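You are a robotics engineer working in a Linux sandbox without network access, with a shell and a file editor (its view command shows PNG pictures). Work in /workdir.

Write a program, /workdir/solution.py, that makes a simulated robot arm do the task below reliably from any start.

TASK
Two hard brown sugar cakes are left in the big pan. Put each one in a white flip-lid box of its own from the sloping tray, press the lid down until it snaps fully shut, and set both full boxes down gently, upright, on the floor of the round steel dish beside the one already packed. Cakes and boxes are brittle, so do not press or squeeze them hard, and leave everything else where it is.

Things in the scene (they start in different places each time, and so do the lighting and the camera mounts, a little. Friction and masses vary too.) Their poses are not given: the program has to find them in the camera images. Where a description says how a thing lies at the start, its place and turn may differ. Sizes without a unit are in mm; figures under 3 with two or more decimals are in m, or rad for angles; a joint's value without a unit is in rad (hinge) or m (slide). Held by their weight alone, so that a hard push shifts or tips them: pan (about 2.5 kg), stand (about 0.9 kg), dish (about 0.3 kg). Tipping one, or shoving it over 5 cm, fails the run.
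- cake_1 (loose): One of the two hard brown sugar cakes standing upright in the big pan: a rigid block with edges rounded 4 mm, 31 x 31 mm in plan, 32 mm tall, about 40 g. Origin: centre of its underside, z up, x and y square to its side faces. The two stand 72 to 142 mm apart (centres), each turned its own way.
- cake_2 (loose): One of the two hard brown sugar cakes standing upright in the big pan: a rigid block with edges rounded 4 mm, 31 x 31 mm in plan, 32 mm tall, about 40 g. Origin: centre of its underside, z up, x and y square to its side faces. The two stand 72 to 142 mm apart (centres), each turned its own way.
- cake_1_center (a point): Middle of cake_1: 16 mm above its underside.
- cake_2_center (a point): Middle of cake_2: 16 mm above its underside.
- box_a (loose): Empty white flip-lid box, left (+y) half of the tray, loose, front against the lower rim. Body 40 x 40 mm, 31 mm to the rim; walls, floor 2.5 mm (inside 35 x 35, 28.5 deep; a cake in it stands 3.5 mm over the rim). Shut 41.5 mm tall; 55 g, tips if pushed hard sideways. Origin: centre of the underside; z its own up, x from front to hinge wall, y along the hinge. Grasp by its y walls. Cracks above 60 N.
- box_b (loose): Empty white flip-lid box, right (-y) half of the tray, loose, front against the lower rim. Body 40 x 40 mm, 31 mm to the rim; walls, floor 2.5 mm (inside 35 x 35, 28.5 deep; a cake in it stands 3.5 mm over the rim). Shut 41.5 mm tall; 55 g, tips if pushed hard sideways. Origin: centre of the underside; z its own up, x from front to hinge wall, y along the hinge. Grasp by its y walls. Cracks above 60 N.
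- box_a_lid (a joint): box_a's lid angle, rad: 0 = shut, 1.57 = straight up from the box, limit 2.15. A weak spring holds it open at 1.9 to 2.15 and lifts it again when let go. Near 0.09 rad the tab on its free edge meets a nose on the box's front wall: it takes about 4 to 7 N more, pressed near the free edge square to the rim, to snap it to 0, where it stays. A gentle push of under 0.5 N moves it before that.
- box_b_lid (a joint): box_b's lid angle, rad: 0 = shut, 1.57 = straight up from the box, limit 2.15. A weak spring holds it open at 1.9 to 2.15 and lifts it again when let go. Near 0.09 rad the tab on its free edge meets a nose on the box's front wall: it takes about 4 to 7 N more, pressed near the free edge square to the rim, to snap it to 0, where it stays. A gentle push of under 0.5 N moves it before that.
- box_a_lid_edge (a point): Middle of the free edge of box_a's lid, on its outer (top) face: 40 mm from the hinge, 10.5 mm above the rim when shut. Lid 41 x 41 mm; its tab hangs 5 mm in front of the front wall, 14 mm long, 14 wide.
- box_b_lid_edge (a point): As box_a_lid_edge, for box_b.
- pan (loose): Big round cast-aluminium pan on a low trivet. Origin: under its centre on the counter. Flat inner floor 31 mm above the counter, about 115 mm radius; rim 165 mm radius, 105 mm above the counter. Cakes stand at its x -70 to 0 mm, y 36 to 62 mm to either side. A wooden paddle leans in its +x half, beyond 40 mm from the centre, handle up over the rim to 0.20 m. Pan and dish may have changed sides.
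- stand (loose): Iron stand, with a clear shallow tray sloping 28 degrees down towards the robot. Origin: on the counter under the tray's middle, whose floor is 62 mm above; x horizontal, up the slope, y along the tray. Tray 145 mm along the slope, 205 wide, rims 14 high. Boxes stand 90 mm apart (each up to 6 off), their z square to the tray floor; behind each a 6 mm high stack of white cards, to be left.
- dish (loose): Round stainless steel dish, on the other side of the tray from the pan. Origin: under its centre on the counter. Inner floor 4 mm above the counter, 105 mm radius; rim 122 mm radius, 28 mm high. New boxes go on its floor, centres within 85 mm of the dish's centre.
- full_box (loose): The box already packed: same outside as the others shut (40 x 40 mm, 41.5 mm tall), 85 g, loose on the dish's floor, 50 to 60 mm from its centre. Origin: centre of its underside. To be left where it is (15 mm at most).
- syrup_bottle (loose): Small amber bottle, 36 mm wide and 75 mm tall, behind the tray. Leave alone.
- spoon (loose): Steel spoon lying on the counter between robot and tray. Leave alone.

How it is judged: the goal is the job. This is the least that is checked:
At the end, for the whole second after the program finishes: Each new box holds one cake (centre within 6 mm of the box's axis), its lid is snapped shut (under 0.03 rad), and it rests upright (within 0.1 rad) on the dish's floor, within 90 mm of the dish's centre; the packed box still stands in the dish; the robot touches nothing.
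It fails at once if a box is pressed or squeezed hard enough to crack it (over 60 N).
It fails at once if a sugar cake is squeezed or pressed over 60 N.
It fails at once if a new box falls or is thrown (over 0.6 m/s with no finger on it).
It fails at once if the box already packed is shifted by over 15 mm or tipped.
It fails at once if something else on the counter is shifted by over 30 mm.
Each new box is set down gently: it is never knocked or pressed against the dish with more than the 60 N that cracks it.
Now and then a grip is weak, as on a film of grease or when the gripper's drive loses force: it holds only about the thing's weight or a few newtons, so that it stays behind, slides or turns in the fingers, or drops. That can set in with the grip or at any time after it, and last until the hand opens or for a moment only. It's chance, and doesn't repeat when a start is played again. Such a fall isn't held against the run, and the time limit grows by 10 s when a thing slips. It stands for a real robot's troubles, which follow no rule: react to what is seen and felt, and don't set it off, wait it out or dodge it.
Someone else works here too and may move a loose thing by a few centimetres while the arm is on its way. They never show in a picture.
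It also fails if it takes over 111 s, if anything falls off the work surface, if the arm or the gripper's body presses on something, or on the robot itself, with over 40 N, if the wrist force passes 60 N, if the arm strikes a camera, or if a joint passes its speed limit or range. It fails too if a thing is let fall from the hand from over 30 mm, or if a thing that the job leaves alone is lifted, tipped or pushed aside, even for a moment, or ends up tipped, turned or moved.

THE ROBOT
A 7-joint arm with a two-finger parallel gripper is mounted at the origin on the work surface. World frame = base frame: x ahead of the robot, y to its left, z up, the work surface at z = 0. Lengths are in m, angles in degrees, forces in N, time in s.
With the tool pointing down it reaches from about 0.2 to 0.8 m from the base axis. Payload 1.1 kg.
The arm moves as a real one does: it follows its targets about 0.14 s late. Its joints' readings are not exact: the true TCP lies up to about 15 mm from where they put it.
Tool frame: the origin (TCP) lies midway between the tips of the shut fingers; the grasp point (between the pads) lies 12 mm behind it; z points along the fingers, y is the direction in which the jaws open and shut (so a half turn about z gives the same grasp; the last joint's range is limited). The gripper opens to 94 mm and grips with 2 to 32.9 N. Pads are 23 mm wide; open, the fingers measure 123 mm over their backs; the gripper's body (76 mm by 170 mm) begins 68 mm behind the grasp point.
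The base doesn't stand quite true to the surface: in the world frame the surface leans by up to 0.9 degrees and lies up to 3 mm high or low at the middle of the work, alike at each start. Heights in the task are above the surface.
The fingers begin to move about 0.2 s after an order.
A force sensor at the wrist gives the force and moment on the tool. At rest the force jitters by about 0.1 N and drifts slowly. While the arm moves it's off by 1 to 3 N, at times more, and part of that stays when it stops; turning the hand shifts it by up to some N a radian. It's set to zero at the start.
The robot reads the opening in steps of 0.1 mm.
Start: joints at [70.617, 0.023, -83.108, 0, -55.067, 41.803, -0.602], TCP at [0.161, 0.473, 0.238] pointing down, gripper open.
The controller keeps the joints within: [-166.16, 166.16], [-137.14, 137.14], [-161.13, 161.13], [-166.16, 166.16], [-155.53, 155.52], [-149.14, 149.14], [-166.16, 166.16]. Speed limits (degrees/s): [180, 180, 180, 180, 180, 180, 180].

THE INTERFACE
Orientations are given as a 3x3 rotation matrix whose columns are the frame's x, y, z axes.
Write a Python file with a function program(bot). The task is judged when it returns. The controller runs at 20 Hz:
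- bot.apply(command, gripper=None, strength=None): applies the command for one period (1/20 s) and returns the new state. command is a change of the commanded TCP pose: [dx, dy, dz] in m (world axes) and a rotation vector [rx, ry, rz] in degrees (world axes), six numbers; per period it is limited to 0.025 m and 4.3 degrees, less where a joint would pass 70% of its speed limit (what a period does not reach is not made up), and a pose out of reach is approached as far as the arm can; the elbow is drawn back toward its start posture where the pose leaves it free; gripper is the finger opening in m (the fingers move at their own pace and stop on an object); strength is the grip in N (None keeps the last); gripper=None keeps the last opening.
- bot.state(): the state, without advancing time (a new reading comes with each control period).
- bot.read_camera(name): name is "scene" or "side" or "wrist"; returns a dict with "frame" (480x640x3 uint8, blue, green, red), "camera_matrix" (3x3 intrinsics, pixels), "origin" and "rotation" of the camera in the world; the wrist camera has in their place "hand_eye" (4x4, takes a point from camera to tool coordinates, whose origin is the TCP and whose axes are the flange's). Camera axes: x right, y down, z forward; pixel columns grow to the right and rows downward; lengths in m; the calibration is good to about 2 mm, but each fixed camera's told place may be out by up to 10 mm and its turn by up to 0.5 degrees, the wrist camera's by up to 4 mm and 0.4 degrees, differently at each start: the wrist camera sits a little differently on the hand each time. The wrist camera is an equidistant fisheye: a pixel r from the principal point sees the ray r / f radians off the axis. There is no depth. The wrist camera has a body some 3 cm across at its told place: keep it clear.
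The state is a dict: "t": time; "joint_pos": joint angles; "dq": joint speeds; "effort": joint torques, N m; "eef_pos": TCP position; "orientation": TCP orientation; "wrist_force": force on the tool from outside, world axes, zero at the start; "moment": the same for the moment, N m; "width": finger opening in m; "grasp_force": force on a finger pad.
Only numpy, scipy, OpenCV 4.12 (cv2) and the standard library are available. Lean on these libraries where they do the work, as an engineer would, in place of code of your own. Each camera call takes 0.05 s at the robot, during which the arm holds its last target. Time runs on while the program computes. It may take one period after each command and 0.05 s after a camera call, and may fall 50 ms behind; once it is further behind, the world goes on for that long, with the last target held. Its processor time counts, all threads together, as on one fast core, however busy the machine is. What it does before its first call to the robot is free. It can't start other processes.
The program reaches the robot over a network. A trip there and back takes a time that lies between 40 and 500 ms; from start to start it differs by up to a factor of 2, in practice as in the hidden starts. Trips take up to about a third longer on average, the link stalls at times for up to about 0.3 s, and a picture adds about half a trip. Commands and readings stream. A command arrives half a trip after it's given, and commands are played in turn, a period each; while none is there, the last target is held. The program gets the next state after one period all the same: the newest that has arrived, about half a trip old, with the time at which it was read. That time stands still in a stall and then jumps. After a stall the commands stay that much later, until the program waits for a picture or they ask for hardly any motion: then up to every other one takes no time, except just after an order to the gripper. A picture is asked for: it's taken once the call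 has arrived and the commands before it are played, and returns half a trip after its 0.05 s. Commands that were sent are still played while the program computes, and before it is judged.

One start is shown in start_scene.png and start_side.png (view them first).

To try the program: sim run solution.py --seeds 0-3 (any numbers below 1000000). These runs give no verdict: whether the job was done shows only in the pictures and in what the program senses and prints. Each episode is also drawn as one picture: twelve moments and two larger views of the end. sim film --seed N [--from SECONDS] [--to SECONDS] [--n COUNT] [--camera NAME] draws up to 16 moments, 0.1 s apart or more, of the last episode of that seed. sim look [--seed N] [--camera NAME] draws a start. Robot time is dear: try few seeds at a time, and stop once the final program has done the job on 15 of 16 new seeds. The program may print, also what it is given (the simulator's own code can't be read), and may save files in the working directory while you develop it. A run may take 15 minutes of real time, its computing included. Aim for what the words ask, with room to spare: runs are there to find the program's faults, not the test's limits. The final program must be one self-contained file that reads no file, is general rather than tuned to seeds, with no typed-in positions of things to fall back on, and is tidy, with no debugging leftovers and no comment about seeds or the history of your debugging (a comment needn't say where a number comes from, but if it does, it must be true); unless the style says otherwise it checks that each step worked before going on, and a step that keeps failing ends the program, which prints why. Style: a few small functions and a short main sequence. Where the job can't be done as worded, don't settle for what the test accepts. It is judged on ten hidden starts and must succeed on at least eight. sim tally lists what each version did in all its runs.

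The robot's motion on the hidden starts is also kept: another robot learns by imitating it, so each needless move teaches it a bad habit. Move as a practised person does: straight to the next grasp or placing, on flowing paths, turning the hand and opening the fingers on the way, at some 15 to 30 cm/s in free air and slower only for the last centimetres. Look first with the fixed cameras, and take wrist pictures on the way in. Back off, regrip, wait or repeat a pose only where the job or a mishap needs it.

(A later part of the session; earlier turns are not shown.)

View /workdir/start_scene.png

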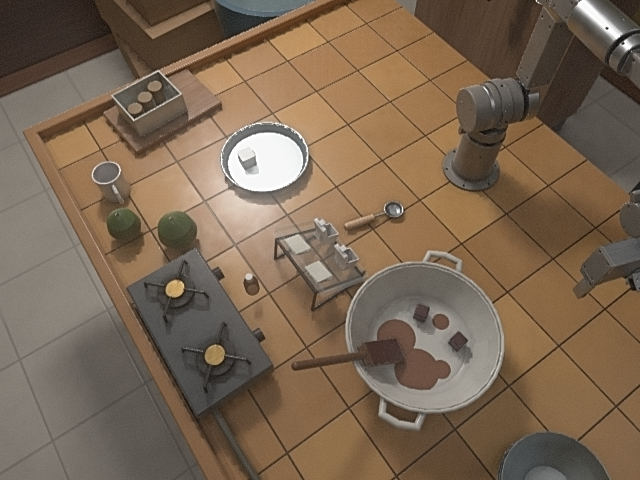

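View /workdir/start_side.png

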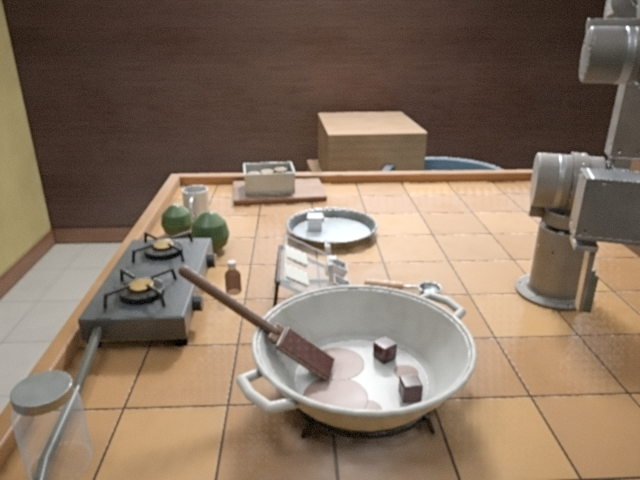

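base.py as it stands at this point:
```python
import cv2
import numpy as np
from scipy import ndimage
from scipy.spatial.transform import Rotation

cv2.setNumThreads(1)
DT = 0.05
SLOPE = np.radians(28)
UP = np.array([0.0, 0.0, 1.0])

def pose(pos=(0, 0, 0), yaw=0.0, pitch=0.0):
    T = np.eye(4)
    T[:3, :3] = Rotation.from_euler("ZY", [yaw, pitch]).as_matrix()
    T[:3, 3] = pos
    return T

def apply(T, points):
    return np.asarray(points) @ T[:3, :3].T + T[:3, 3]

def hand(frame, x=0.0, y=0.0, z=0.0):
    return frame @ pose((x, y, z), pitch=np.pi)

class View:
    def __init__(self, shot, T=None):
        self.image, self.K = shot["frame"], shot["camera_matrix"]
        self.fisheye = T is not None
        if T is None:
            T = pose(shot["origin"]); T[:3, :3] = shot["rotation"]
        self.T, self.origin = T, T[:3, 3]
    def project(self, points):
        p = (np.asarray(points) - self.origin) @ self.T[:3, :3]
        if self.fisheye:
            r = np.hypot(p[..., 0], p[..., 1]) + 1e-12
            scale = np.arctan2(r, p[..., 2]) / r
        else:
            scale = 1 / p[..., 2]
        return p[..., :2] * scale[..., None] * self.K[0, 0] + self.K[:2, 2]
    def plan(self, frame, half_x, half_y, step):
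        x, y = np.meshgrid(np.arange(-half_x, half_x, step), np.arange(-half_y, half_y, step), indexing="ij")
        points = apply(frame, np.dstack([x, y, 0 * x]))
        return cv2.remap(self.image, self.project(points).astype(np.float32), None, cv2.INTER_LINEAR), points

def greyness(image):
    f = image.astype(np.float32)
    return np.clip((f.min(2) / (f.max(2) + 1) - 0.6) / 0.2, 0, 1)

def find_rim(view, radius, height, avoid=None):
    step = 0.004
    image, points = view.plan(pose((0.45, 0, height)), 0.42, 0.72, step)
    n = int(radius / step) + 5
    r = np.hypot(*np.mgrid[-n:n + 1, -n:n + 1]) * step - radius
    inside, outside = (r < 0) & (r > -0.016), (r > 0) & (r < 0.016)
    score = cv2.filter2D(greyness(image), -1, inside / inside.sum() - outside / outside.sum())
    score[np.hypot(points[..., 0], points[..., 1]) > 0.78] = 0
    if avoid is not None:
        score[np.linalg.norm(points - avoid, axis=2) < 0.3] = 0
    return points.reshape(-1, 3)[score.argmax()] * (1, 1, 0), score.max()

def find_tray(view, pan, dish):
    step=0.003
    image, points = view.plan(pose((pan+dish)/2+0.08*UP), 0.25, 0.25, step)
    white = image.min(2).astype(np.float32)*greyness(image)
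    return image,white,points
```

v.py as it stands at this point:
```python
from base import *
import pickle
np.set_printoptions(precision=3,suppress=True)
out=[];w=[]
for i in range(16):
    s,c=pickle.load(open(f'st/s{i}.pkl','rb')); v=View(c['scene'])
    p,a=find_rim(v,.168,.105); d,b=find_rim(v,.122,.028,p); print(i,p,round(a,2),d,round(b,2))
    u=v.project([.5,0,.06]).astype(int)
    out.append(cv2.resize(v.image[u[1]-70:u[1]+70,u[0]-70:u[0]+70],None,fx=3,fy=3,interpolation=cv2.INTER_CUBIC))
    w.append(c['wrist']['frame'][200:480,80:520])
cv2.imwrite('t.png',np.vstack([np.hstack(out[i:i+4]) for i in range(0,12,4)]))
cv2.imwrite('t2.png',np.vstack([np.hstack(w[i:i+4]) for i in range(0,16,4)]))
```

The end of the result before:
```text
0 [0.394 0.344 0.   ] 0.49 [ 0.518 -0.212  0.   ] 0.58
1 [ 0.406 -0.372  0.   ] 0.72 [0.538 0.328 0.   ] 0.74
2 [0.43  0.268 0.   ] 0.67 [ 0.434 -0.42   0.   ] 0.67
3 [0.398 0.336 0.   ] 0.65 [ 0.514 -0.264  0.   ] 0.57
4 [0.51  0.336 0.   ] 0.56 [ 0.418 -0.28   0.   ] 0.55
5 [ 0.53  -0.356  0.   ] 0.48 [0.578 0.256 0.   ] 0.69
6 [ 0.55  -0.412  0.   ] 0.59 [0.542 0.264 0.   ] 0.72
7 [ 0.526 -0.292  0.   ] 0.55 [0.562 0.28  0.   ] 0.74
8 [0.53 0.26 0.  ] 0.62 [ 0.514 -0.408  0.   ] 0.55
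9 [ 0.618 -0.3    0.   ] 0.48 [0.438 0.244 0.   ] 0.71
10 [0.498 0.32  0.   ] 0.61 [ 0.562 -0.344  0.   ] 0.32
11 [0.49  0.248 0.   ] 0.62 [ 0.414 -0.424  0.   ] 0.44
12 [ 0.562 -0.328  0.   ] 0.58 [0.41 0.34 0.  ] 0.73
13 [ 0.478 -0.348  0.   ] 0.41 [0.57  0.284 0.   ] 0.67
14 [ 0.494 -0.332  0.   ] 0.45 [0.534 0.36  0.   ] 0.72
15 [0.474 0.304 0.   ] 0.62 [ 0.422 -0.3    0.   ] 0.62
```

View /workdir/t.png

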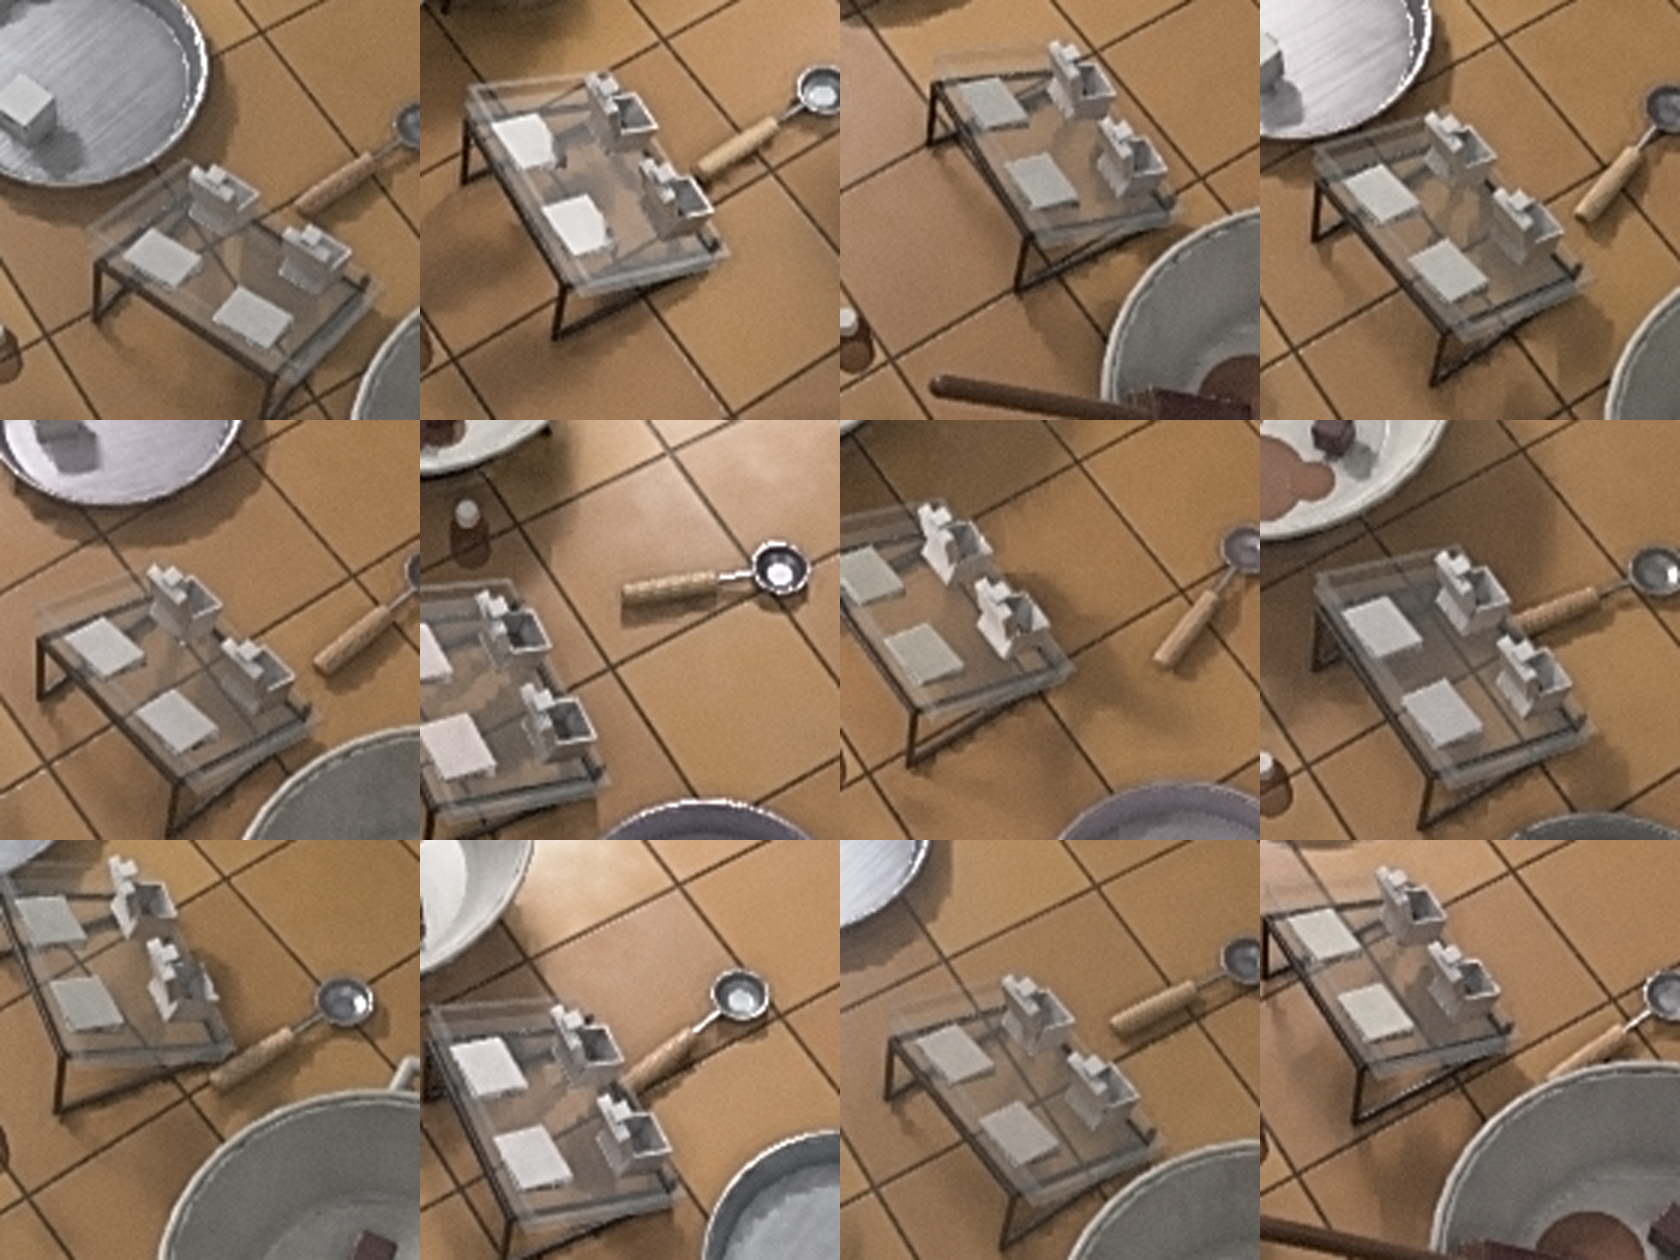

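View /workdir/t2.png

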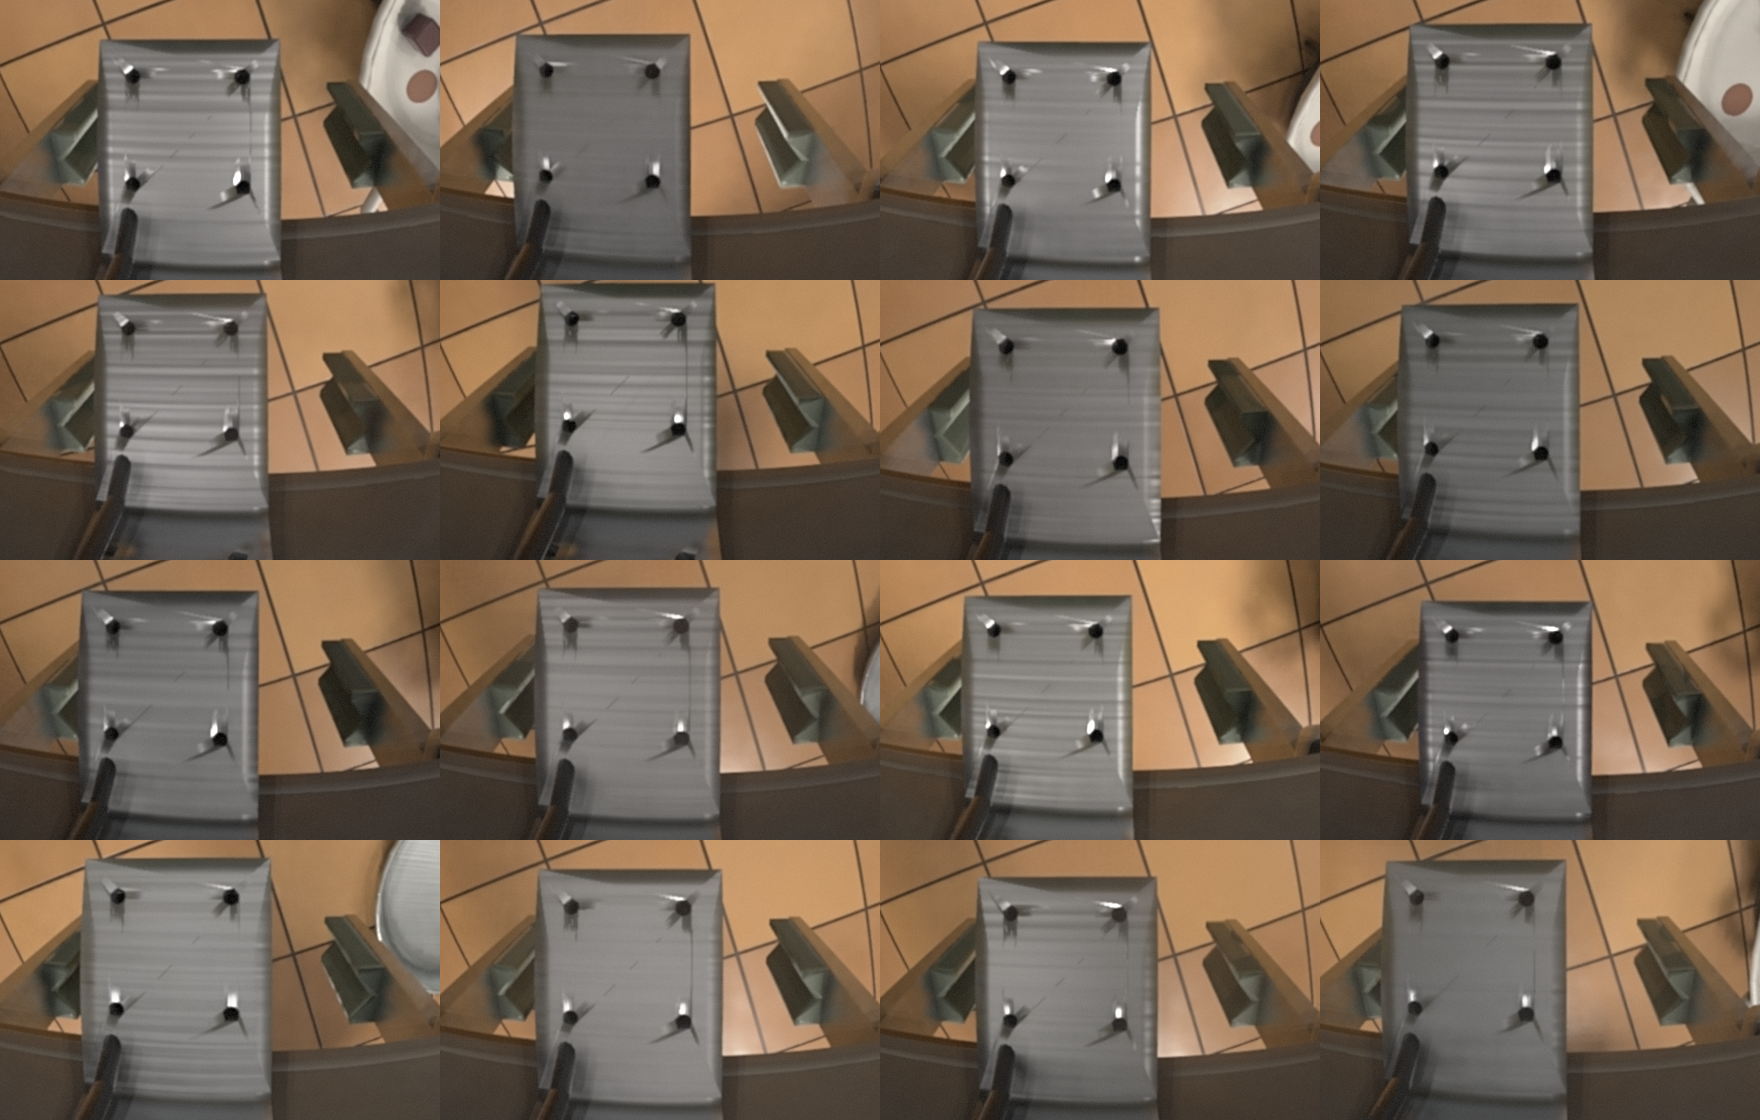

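```bash
cd /workdir; python3 - <<'E'
s=open('base.py').read()
s=s[:s.index('def greyness')]
s+='''
def greyness(image):
    f = cv2.GaussianBlur(image.astype(np.float32), (0, 0), 0.7)
    return np.clip(((f[..., 0] + 5) / (f[..., 2] + 5) - 0.65) / 0.22, 0, 1)

def find_rim(view, radius, height, avoid=None):
    step = 0.004
    image, points = view.plan(pose((0.45, 0, height)), 0.42, 0.72, step)
    n = int(radius / step) + 5
    r = np.hypot(*np.mgrid[-n:n + 1, -n:n + 1]) * step - radius
    inside, outside = (r < 0) & (r > -0.016), (r > 0) & (r < 0.016)
    score = cv2.filter2D(greyness(image), -1, inside / inside.sum() - outside / outside.sum())
    score[np.hypot(points[..., 0], points[..., 1]) > 0.78] = 0
    if avoid is not None:
        score[np.linalg.norm(points - avoid, axis=2) < 0.3] = 0
    return points.reshape(-1, 3)[score.argmax()] * (1, 1, 0), score.max()

def find_tray(view, pan, dish):
    white = view.image[..., 0] * greyness(view.image)
    blob = cv2.GaussianBlur(white, (0, 0), 4) - cv2.GaussianBlur(white, (0, 0), 10)
    spots = [(x, y, z) for x, z in ((-0.04, 0.035), (0.035, 0.006)) for y in (-0.045, 0.045)]
    grid = np.mgrid[-0.2:0.2:0.005, -0.2:0.2:0.005, 0:1].reshape(3, -1).T + (pan + dish) / 2 + 0.062 * UP
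    grid = grid[(np.linalg.norm(grid - pan, axis=1) > 0.24) & (np.linalg.norm(grid - dish, axis=1) > 0.2)]
    best = (-np.inf, None)
    for yaw in np.radians(np.arange(-36, 37, 3)):
        uv = view.project(grid[:, None] + apply(pose(yaw=yaw, pitch=-SLOPE), spots))
        v = cv2.remap(blob, uv.astype(np.float32), None, cv2.INTER_LINEAR)
        score = v.mean(1) + v.min(1)
        if score.max() > best[0]:
            best = score.max(), pose(grid[score.argmax()], yaw, -SLOPE)
    return best

TURN_ARM = 0.2
def plan_path(start, legs, accel=0.9):
    """legs: (pose, speed, blend)"""
    base = Rotation.from_matrix(start[:3, :3])
    knots = np.array([np.r_[T[:3, 3], TURN_ARM * (Rotation.from_matrix(T[:3, :3]) * base.inv()).as_rotvec()]
                      for T in [start] + [leg[0] for leg in legs]])
    length = np.linalg.norm(np.diff(knots, axis=0), axis=1) + 1e-9
    u = np.linspace(0, 1, 25)[1:, None]
    points, limit, index = [knots[:1]], [0.0], [0]
    for i, (_, speed, blend) in enumerate(legs):
        corner, here = knots[i + 1], points[-1][-1]
        last = i == len(legs) - 1
        enter = corner + (knots[i] - corner) * (0 if last else min(blend / length[i], 0.49))
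        points.append(here + u * (enter - here)); limit += [speed] * len(u); index += [i] * len(u)
        if not last:
            leave = corner + (knots[i + 2] - corner) * min(blend / length[i + 1], 0.49)
            points.append((1 - u) ** 2 * enter + 2 * u * (1 - u) * corner + u ** 2 * leave)
            limit += list(np.linspace(speed, legs[i + 1][1], len(u))); index += [i + 1] * len(u)
    points, v = np.vstack(points), np.array(limit)
    ds = np.linalg.norm(np.diff(points, axis=0), axis=1) + 1e-9
    bend = np.linalg.norm(np.diff(np.diff(points, axis=0) / ds[:, None], axis=0), axis=1) * 2 / (ds[1:] + ds[:-1])
    v[1:-1] = np.minimum(v[1:-1], np.sqrt(accel / (bend + 1e-6)))
    v[-1] = 0
    for i in range(len(ds)):
        v[i + 1] = min(v[i + 1], np.sqrt(v[i] ** 2 + 2 * accel * ds[i]))
    for i in reversed(range(len(ds))):
        v[i] = min(v[i], np.sqrt(v[i + 1] ** 2 + 2 * accel * ds[i]))
    t = np.r_[0, np.cumsum(2 * ds / (v[1:] + v[:-1]))]
    ticks = np.linspace(0, t[-1], int(t[-1] / DT) + 2)[1:]
    q = np.column_stack([np.interp(ticks, t, column) for column in points.T])
    return q[:, :3], (Rotation.from_rotvec(q[:, 3:] / TURN_ARM) * base).as_matrix()

class Arm:
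    def __init__(s, bot):
        s.bot=bot; s.state=bot.state(); s.target=s.measured(); s.log=[]
    def measured(s):
        T=pose(s.state['eef_pos']); T[:3,:3]=s.state['orientation']; return T
    def step(s,p,R,w=None,f=None):
        turn=Rotation.from_matrix(R@s.target[:3,:3].T).as_rotvec(degrees=True)
        s.state=s.bot.apply(np.r_[p-s.target[:3,3],turn],w,f)
        s.target=pose(p); s.target[:3,:3]=R
        s.log.append((s.target,s.state))
    def hold(s,n,w=None,f=None):
        for i in range(n): s.step(s.target[:3,3],s.target[:3,:3],w,f)
    def move(s,legs,w=None,f=None):
        for p,R in zip(*plan_path(s.target,legs)): s.step(p,R,w,f)
'''
open('base.py','w').write(s)
E
cat > v.py <<'E'
from base import *
import pickle,time
np.set_printoptions(precision=3,suppress=True)
out=[];w=[]
for i in range(16):
    s,c=pickle.load(open(f'st/s{i}.pkl','rb')); v=View(c['scene']); t=time.time()
    p,a=find_rim(v,.168,.105); d,b=find_rim(v,.122,.028,p); sc,T=find_tray(v,p,d); print(i,p,round(a,2),d,round(b,2),sc,T[:3,3],time.time()-t)
    out.append(v.plan(T,.12,.15,.001)[0][::-1,::-1])
cv2.imwrite('t.png',np.vstack([np.hstack(out[i:i+4]) for i in range(0,16,4)]))
E
python3 v.py
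cat base.py - > p2.py <<'E'
import pickle
def program(bot):
    a=Arm(bot); sc=bot.read_camera('scene'); v=View(sc)
    p,_=find_rim(v,.168,.105); d,_=find_rim(v,.122,.028,p); _,T=find_tray(v,p,d)
    shots=[]
    def look(P):
        a.move([(P,.28,0)]); a.hold(2); t0=a.state['t']
        c=bot.read_camera('wrist'); a.state=bot.state(); shots.append((c,a.measured(),a.state))
        print(round(t0,2),round(a.state['t'],2),((a.measured()-a.target)[:3,3]*1e3).round(2),np.abs(a.state['dq']).max(),a.state['joint_pos'].round(0),a.state['wrist_force'].round(2))
    F=pose(p,np.arctan2(p[1],p[0])*.5)
    look(hand(F,-.07,0,.16)); look(hand(F,-.07,.045,.11));look(hand(F,-.07,-.045,.11))
    a.move([(hand(F,-.07,-.045,.18),.2,0)])
    look(hand(T,-.08,0,.14));look(hand(T,-.095,.045,.08));look(hand(T,-.095,-.045,.08))
    look(hand(T@pose((-.05,-.045,.03),yaw=1.2,pitch=-.0),-.10,0,.09))
    a.move([(hand(T,-.05,0,.16),.2,0)])
    look(hand(pose(d,np.arctan2(d[1],d[0])),-.05,0,.12))
    pickle.dump((sc,p,d,T,shots,a.log),open('d/e%d.pkl'%(sc['origin'][0]*1e7),'wb'))
E
sim run p2.py --seeds 0-1
```

View /workdir/t.png

```text
0 [0.394 0.348 0.   ] 0.52 [ 0.522 -0.208  0.   ] 0.64 105.03856 [0.518 0.05  0.062] 0.05542182922363281
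1 [ 0.406 -0.372  0.   ] 0.74 [0.542 0.328 0.   ] 0.75 111.32261 [ 0.519 -0.052  0.062] 0.05925488471984863
2 [0.43  0.268 0.   ] 0.7 [ 0.438 -0.42   0.   ] 0.7 111.951775 [ 0.464 -0.071  0.062] 0.053606510162353516
3 [0.402 0.336 0.   ] 0.69 [ 0.514 -0.264  0.   ] 0.63 113.69392 [ 0.528 -0.014  0.062] 0.05237913131713867
4 [0.514 0.336 0.   ] 0.59 [ 0.422 -0.276  0.   ] 0.62 115.76947 [0.553 0.005 0.062] 0.050180673599243164
5 [ 0.526 -0.356  0.   ] 0.53 [0.578 0.256 0.   ] 0.7 112.26809 [ 0.647 -0.025  0.062] 0.05324363708496094
6 [ 0.55  -0.412  0.   ] 0.62 [0.542 0.264 0.   ] 0.75 131.5235 [ 0.581 -0.084  0.062] 0.05382895469665527
7 [ 0.53  -0.292  0.   ] 0.61 [0.562 0.28  0.   ] 0.76 111.53099 [0.536 0.004 0.062] 0.0454866886138916
8 [0.53 0.26 0.  ] 0.65 [ 0.518 -0.404  0.   ] 0.6 110.13959 [ 0.529 -0.137  0.062] 0.05310988426208496
9 [ 0.618 -0.296  0.   ] 0.51 [0.438 0.248 0.   ] 0.73 115.08229 [ 0.593 -0.004  0.062] 0.045683860778808594
10 [0.498 0.32  0.   ] 0.63 [ 0.562 -0.34   0.   ] 0.4 104.26541 [0.545 0.    0.062] 0.052108049392700195
11 [0.49  0.244 0.   ] 0.65 [ 0.414 -0.424  0.   ] 0.47 113.21945 [ 0.527 -0.12   0.062] 0.0536799430847168
12 [ 0.566 -0.324  0.   ] 0.63 [0.41 0.34 0.  ] 0.72 105.01332 [ 0.613 -0.017  0.062] 0.05428576469421387
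13 [ 0.478 -0.344  0.   ] 0.47 [0.57 0.28 0.  ] 0.67 98.078415 [ 0.544 -0.047  0.062] 0.049028635025024414
14 [ 0.494 -0.328  0.   ] 0.54 [0.534 0.36  0.   ] 0.75 104.033485 [0.509 0.001 0.062] 0.05282139778137207
15 [0.474 0.304 0.   ] 0.66 [ 0.422 -0.3    0.   ] 0.67 77.12703 [ 0.488 -0.053  0.062] 0.04957270622253418
seed 0: ran (15.24 s)
  peaks (forces smoothed over 0.04 s; joint_speed as a share of its limit): {'wrist_N': 1.01, 'joint_speed': 0.48}
  printed:
    1.74 2.08 [-0.33  0.66  2.46] 1.1519023380099678 [ 44.  -5. -97.   0. -55.  33.  23.] [ 0.51 -0.3  -0.29]
    2.72 3.06 [0.03 0.08 0.59] 0.43626352143783353 [ 49.   0. -98.  -0. -51.  30.  28.] [ 0.57 -0.3  -0.01]
    3.79 4.12 [0.17 1.2  0.26] 1.2040437111166709 [  39.   -5. -104.   -0.  -53.   29.   18.] [ 0.49 -0.55 -0.12]
    6.22 6.56 [-0.93 -0.34  2.39] 3.404732850901046 [ -19.  -45. -131.   18.  -59.   13.  -42.] [-0.07 -0.86  0.23]
    7.26 7.6 [0.83 0.03 2.33] 1.2711254133583167 [  -7.  -44. -138.   15.  -56.    6.  -33.] [ 0.52 -0.22  0.29]
    8.34 8.67 [-2.03  2.44 -2.48] 2.1082406572869745 [ -24.  -33. -133.   22.  -51.   11.  -53.] [ 0.45 -0.85 -0.07]
    10.03 10.42 [ 0.68 -0.3   0.95] 2.173816292402292 [ -36.  -23. -122.   25.  -47.   21. -133.] [-0.34  0.21  0.29]
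    13.51 13.83 [0.07 2.99 0.63] 1.4706655695852038 [-22.   5. -93.   0. -50.  32.  -1.] [ 0.17 -1.1  -0.03]
seed 1: ran (17.18 s)
  peaks (forces smoothed over 0.04 s; joint_speed as a share of its limit): {'wrist_N': 1.21, 'joint_speed': 0.52}
  printed:
    3.81 4.08 [-1.95  3.45  0.43] 3.9138134349640192 [-46.  -1. -94.   0. -53.  34. -25.] [-0.71  0.25 -0.19]
    4.73 4.97 [-0.27 -0.42  0.69] 1.020327036156871 [ -41.   -1. -100.    0.  -52.   30.  -20.] [-0.75 -0.1   0.2 ]
    5.73 5.95 [0.32 1.59 0.75] 1.2466932383063516 [-51.   4. -95.   0. -50.  32. -29.] [-1.04  0.26 -0.25]
    8.31 8.55 [ 0.73 -0.64  3.11] 3.670063539535606 [ -17.  -48. -132.    9.  -61.    9.  -18.] [-0.82  0.37 -0.2 ]
    9.24 9.48 [-0.38  0.58  2.13] 2.3127831420138145 [  -3.  -44. -138.    2.  -56.    3.   -4.] [-0.68  0.2  -0.3 ]
    10.24 10.47 [-2.35  3.09 -3.89] 3.6745967894983633 [ -26.  -40. -137.   14.  -53.    6.  -31.] [-0.27 -0.21 -0.3 ]
    11.82 12.06 [0.36 0.19 0.53] 4.233414363664814 [ -45.  -34. -129.   21.  -50.   16. -119.] [-0.02  0.09  0.11]
    15.53 15.82 [ 1.22 -3.17  0.74] 1.8556099348639403 [ 30.  16. -80.  -0. -47.  37.  -0.] [-0.25  0.12 -0.41]
seed 0 drawn, picture: /workdir/pics/film_20_0.png
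seed 1 drawn, picture: /workdir/pics/film_20_1.png
2 run
```

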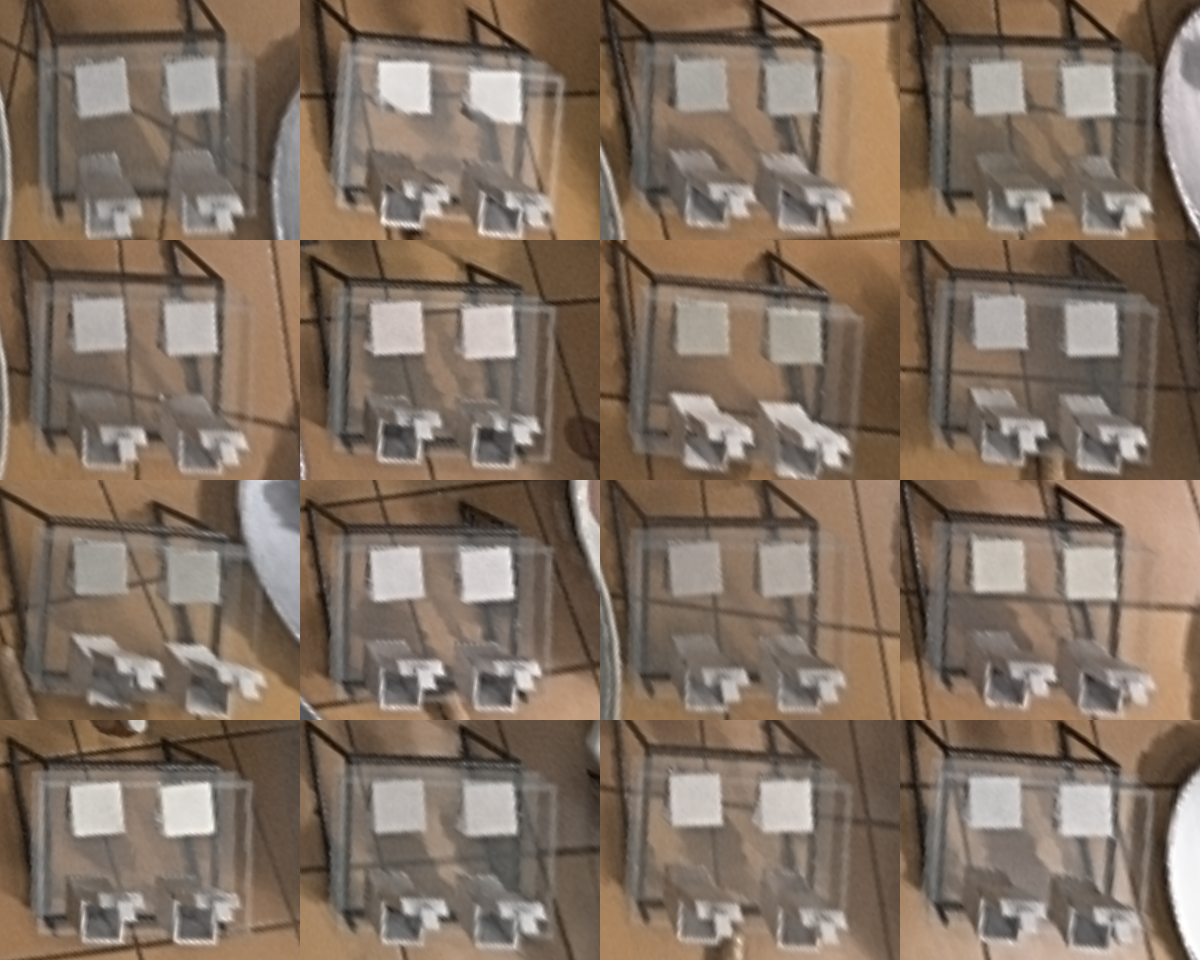

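```bash
cd /workdir; cat > v.py <<'E'
from base import *
import pickle,glob
for k,f in enumerate(sorted(glob.glob('d/e*.pkl'))):
    sc,p,d,T,shots,log=pickle.load(open(f,'rb'))
    im=[s[0]['frame'][:400] for s in shots]; im=[im[i] for i in (0,1,3,4,6,7)]
    cv2.imwrite(f't{k}.png',np.vstack([np.hstack(im[i:i+2]) for i in (0,2,4)]))
E
python3 v.py
```

View /workdir/t0.png

View /workdir/t1.png

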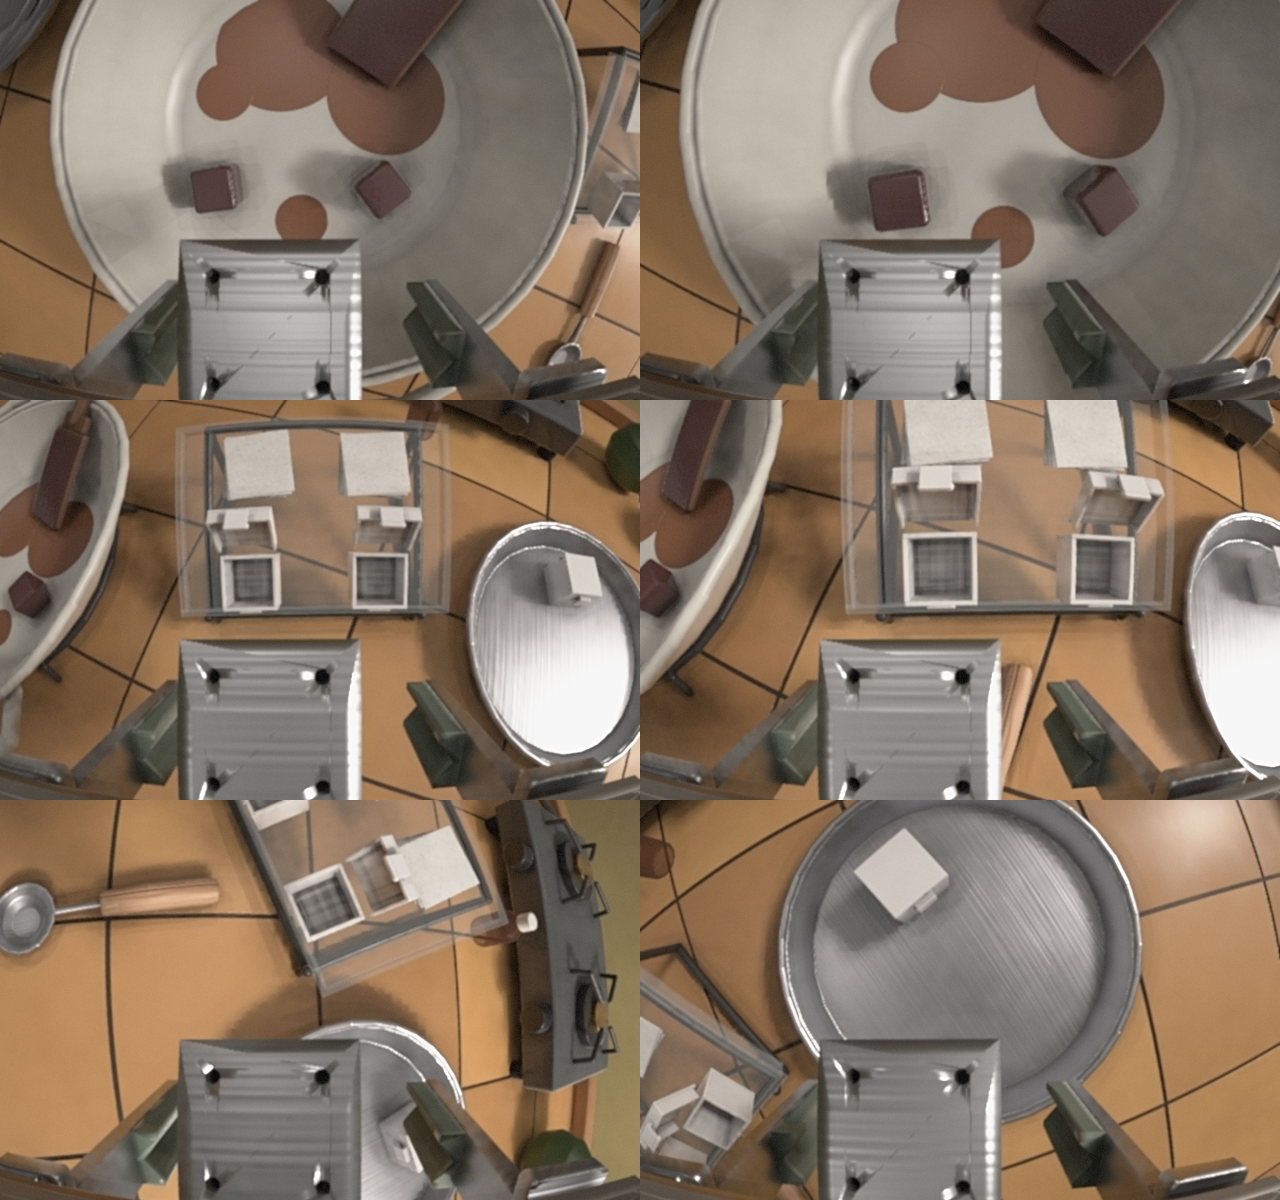

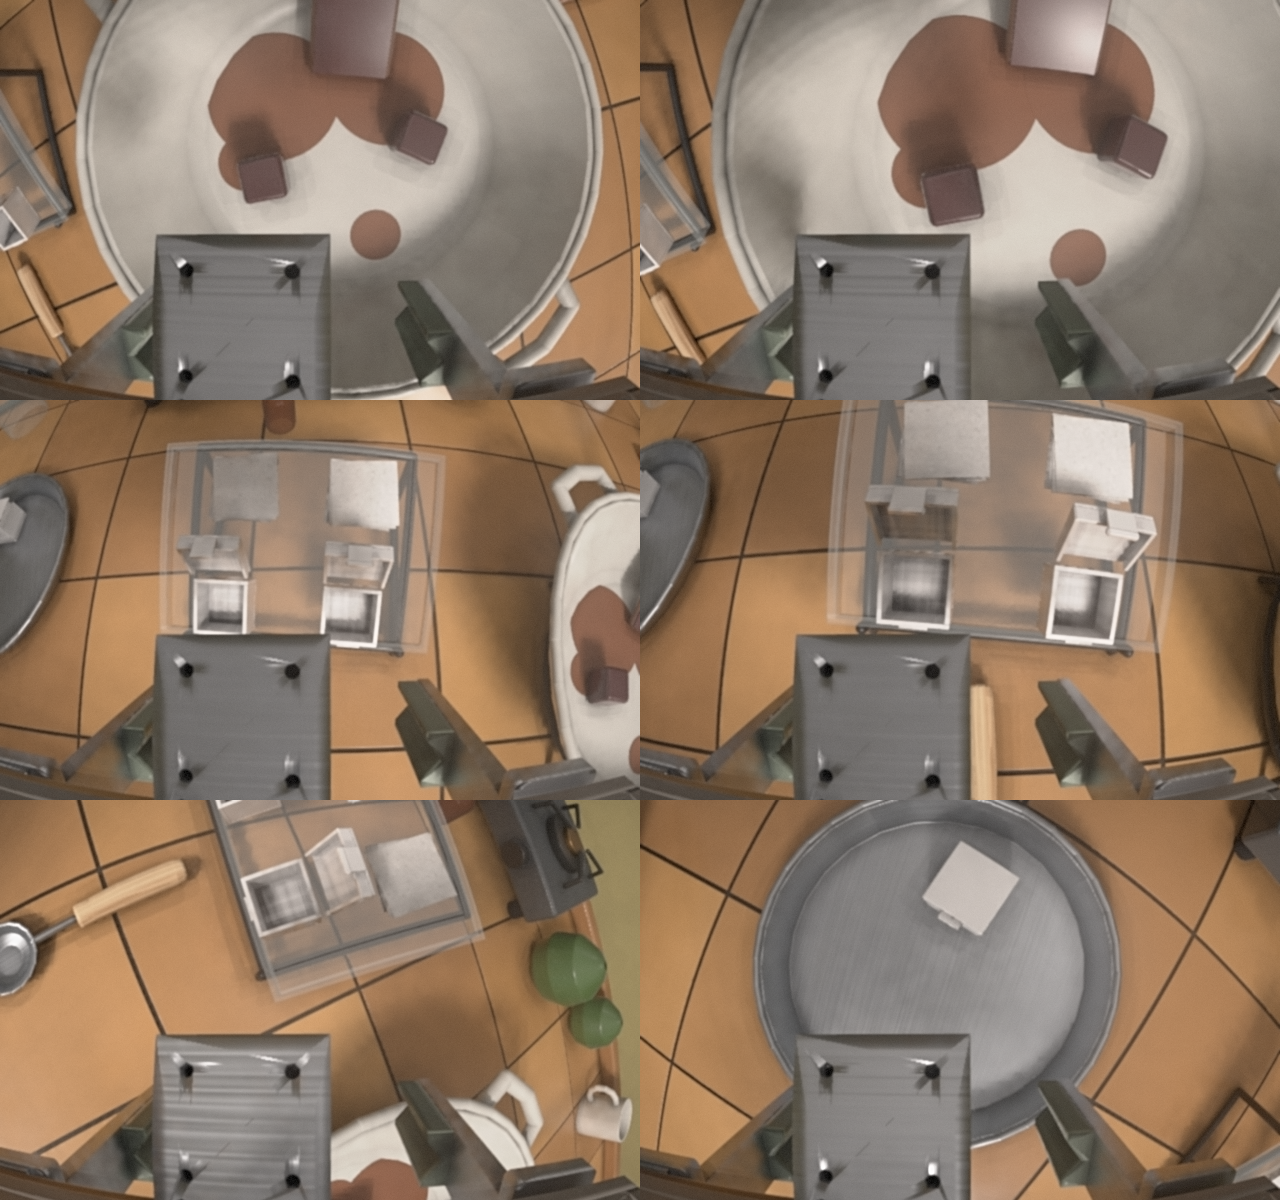

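```bash
cd /workdir; cat > v.py <<'E'
from base import *
import pickle,glob
np.set_printoptions(precision=2,suppress=True,linewidth=150)
o=[]
Z=lambda im,x,y:cv2.resize(im[y:y+160,x:x+160],None,fx=3.5,fy=3.5,interpolation=cv2.INTER_CUBIC)
for k,f in enumerate(sorted(glob.glob('d/e*.pkl'))):
    sc,p,d,T,shots,log=pickle.load(open(f,'rb'))
    o.append(np.hstack([Z(shots[4][0]['frame'],*[(220,55),(200,75)][k]),Z(shots[6][0]['frame'],*[(270,0),(230,0)][k]),Z(shots[4][0]['frame'],370,255)]))
cv2.imwrite('t.png',np.vstack(o))
for i,(Tg,s) in enumerate(log[45:105]): print(i,round(s['t'],2),Tg[:3,3]*1e3,s['eef_pos']*1e3,s['wrist_force'])
E
python3 v.py
```

View /workdir/t.png

```text
0 2.46 [280.02 -70.05 186.21] [262.14   7.63 196.17] [-0.32  0.01  0.24]
1 2.52 [282.81 -82.74 185.  ] [265.    -7.03 194.02] [-0.63  0.66  1.99]
2 2.57 [285.6  -95.43 183.8 ] [266.92 -19.53 191.47] [-0.18  0.65 -0.91]
3 2.62 [ 288.38 -108.12  182.6 ] [268.7  -31.93 188.85] [0.23 0.5  1.79]
4 2.67 [ 291.17 -120.8   181.4 ] [271.04 -44.34 187.03] [-0.41  0.49  1.7 ]
5 2.72 [ 293.96 -133.49  180.2 ] [273.83 -56.85 185.75] [-0.09 -1.33  0.89]
6 2.77 [ 296.74 -146.18  178.99] [277.18 -71.42 184.45] [-1.    0.09  1.57]
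7 2.82 [ 299.53 -158.87  177.79] [279.55 -81.88 183.53] [-1.28 -0.47  1.64]
8 2.87 [ 302.31 -171.55  176.59] [282.36 -94.38 182.4 ] [-0.15  1.19 -0.41]
9 2.92 [ 305.1  -184.24  175.39] [ 285.21 -106.96  181.28] [-1.42 -0.58 -0.08]
10 2.96 [ 307.89 -196.93  174.18] [ 287.63 -117.44  180.33] [-2.37 -0.53 -0.03]
11 3.02 [ 310.67 -209.62  172.98] [ 291.09 -132.16  179.01] [-0.61 -0.22 -0.77]
12 3.07 [ 313.46 -222.31  171.78] [ 294.19 -144.87  177.89] [-1.32 -0.15 -0.58]
13 3.12 [ 316.24 -234.99  170.58] [ 297.32 -157.64  176.75] [ 0.21 -0.68  0.33]
14 3.17 [ 319.03 -247.68  169.38] [ 300.31 -170.34  175.65] [-0.6   0.36  0.33]
15 3.22 [ 321.82 -260.37  168.17] [ 303.05 -182.87  174.52] [ 0.28  0.41 -1.11]
16 3.27 [ 324.6  -273.06  166.97] [ 305.81 -195.49  173.38] [-0.23  0.66 -1.12]
17 3.32 [ 327.33 -285.48  165.79] [ 308.63 -208.11  172.29] [-0.97  0.1  -0.98]
18 3.36 [ 330.02 -297.72  164.63] [ 310.96 -218.61  171.34] [-2.48 -0.14 -0.45]
19 3.42 [ 332.71 -309.96  163.47] [ 314.24 -233.32  170.05] [0.83 0.2  1.26]
20 3.47 [ 334.29 -317.16  162.79] [ 317.04 -245.97  168.93] [-0.82  0.4   0.29]
21 3.51 [ 335.58 -323.05  162.23] [ 319.36 -256.47  168.02] [-2.23  0.02  0.55]
22 3.57 [ 336.88 -328.95  161.68] [ 322.61 -271.03  166.72] [-1.95 -0.06 -1.92]
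23 3.62 [ 338.17 -334.84  161.12] [ 325.34 -283.38  165.62] [-0.15 -0.36 -1.44]
24 3.67 [ 339.46 -340.74  160.56] [ 327.94 -295.    164.47] [-1.32 -0.12 -1.24]
25 3.72 [ 340.76 -346.63  160.  ] [ 329.99 -304.73  163.33] [-0.15 -0.25 -0.18]
26 3.77 [ 340.76 -346.63  160.  ] [ 331.48 -312.58  162.43] [-0.14  0.36 -0.48]
27 3.81 [ 340.76 -346.63  160.  ] [ 332.57 -318.23  161.88] [-0.3  -0.3  -0.06]
28 4.13 [ 341.19 -345.53  158.69] [ 339.27 -344.28  160.62] [-0.54  0.32 -0.11]
29 4.18 [ 341.86 -343.79  156.61] [ 339.63 -344.83  160.81] [-0.73  0.14 -0.  ]
30 4.23 [ 343.2  -340.36  152.53] [ 339.92 -345.21  160.97] [-0.54 -0.   -0.18]
31 4.28 [ 345.08 -335.52  146.76] [ 340.2  -345.48  161.02] [-0.54  0.26 -0.07]
32 4.33 [ 347.5  -329.3   139.33] [ 340.28 -345.57  160.84] [-0.75  0.25  0.01]
33 4.38 [ 350.33 -322.02  130.67] [ 340.45 -345.74  160.84] [-0.81  0.57  0.18]
34 4.43 [ 352.75 -315.8   123.24] [ 341.46 -346.5   160.34] [-1.   -0.79  1.38]
35 4.48 [ 354.63 -310.96  117.47] [ 343.1  -345.1   156.84] [-0.8  -0.37  1.47]
36 4.53 [ 355.96 -307.53  113.39] [ 344.37 -341.49  151.51] [ 0.93 -0.13  1.41]
37 4.58 [ 356.64 -305.79  111.31] [ 346.31 -333.93  141.63] [-0.07 -0.91  1.1 ]
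38 4.63 [ 357.07 -304.69  110.  ] [ 348.12 -326.84  132.84] [ 1.46  0.37 -0.21]
39 4.68 [ 357.07 -304.69  110.  ] [ 349.92 -320.38  124.99] [ 0.07 -0.71 -0.8 ]
40 4.73 [ 357.07 -304.69  110.  ] [ 351.69 -314.88  118.63] [-0.04  0.55  0.37]
41 5.03 [ 356.34 -306.55  110.  ] [ 357.14 -305.02  110.95] [-0.73 -0.07  0.08]
42 5.07 [ 355.49 -308.74  110.  ] [ 357.29 -304.95  111.08] [-0.8  -0.04  0.11]
43 5.12 [ 353.56 -313.72  110.  ] [ 357.33 -304.9   111.17] [-0.61  0.05  0.14]
44 5.17 [ 350.87 -320.63  110.  ] [ 357.33 -304.87  111.18] [-0.65  0.08  0.05]
45 5.22 [ 347.41 -329.54  110.  ] [ 357.32 -304.89  111.17] [-0.85  0.42  0.11]
46 5.28 [ 343.16 -340.47  110.  ] [ 357.57 -305.19  111.23] [ 0.04  0.58 -0.03]
47 5.33 [ 338.36 -352.79  110.  ] [ 356.82 -306.9   111.28] [-0.94  0.68  0.77]
48 5.38 [ 334.11 -363.73  110.  ] [ 354.76 -310.85  110.95] [-0.65  0.68 -1.12]
49 5.42 [ 330.65 -372.63  110.  ] [ 352.32 -316.15  110.85] [-0.65  0.76 -1.14]
50 5.47 [ 327.96 -379.55  110.  ] [ 348.57 -326.44  110.91] [-0.46  0.55  0.07]
51 5.53 [ 326.03 -384.52  110.  ] [ 344.84 -336.92  110.97] [0.18 0.22 0.99]
52 5.58 [ 325.17 -386.71  110.  ] [ 340.8  -347.78  110.91] [ 0.86  0.44 -0.15]
53 5.62 [ 324.45 -388.57  110.  ] [ 336.85 -358.01  110.77] [-1.33  0.56  0.02]
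54 5.67 [ 324.45 -388.57  110.  ] [ 333.32 -366.86  110.61] [-0.43 -0.15 -0.34]
55 5.73 [ 324.45 -388.57  110.  ] [ 329.86 -375.    110.49] [-1.29  0.71 -0.26]
56 6.01 [ 324.45 -388.57  111.73] [ 324.59 -387.45  110.86] [-0.85  0.26  0.05]
57 6.06 [ 324.45 -388.57  114.22] [ 324.55 -387.68  110.93] [-0.68  0.09  0.11]
58 6.11 [ 324.45 -388.57  119.25] [ 324.58 -387.84  110.99] [-0.74  0.41  0.02]
59 6.16 [ 324.45 -388.57  126.42] [ 324.55 -387.93  111.12] [-0.62  0.25 -0.32]
```

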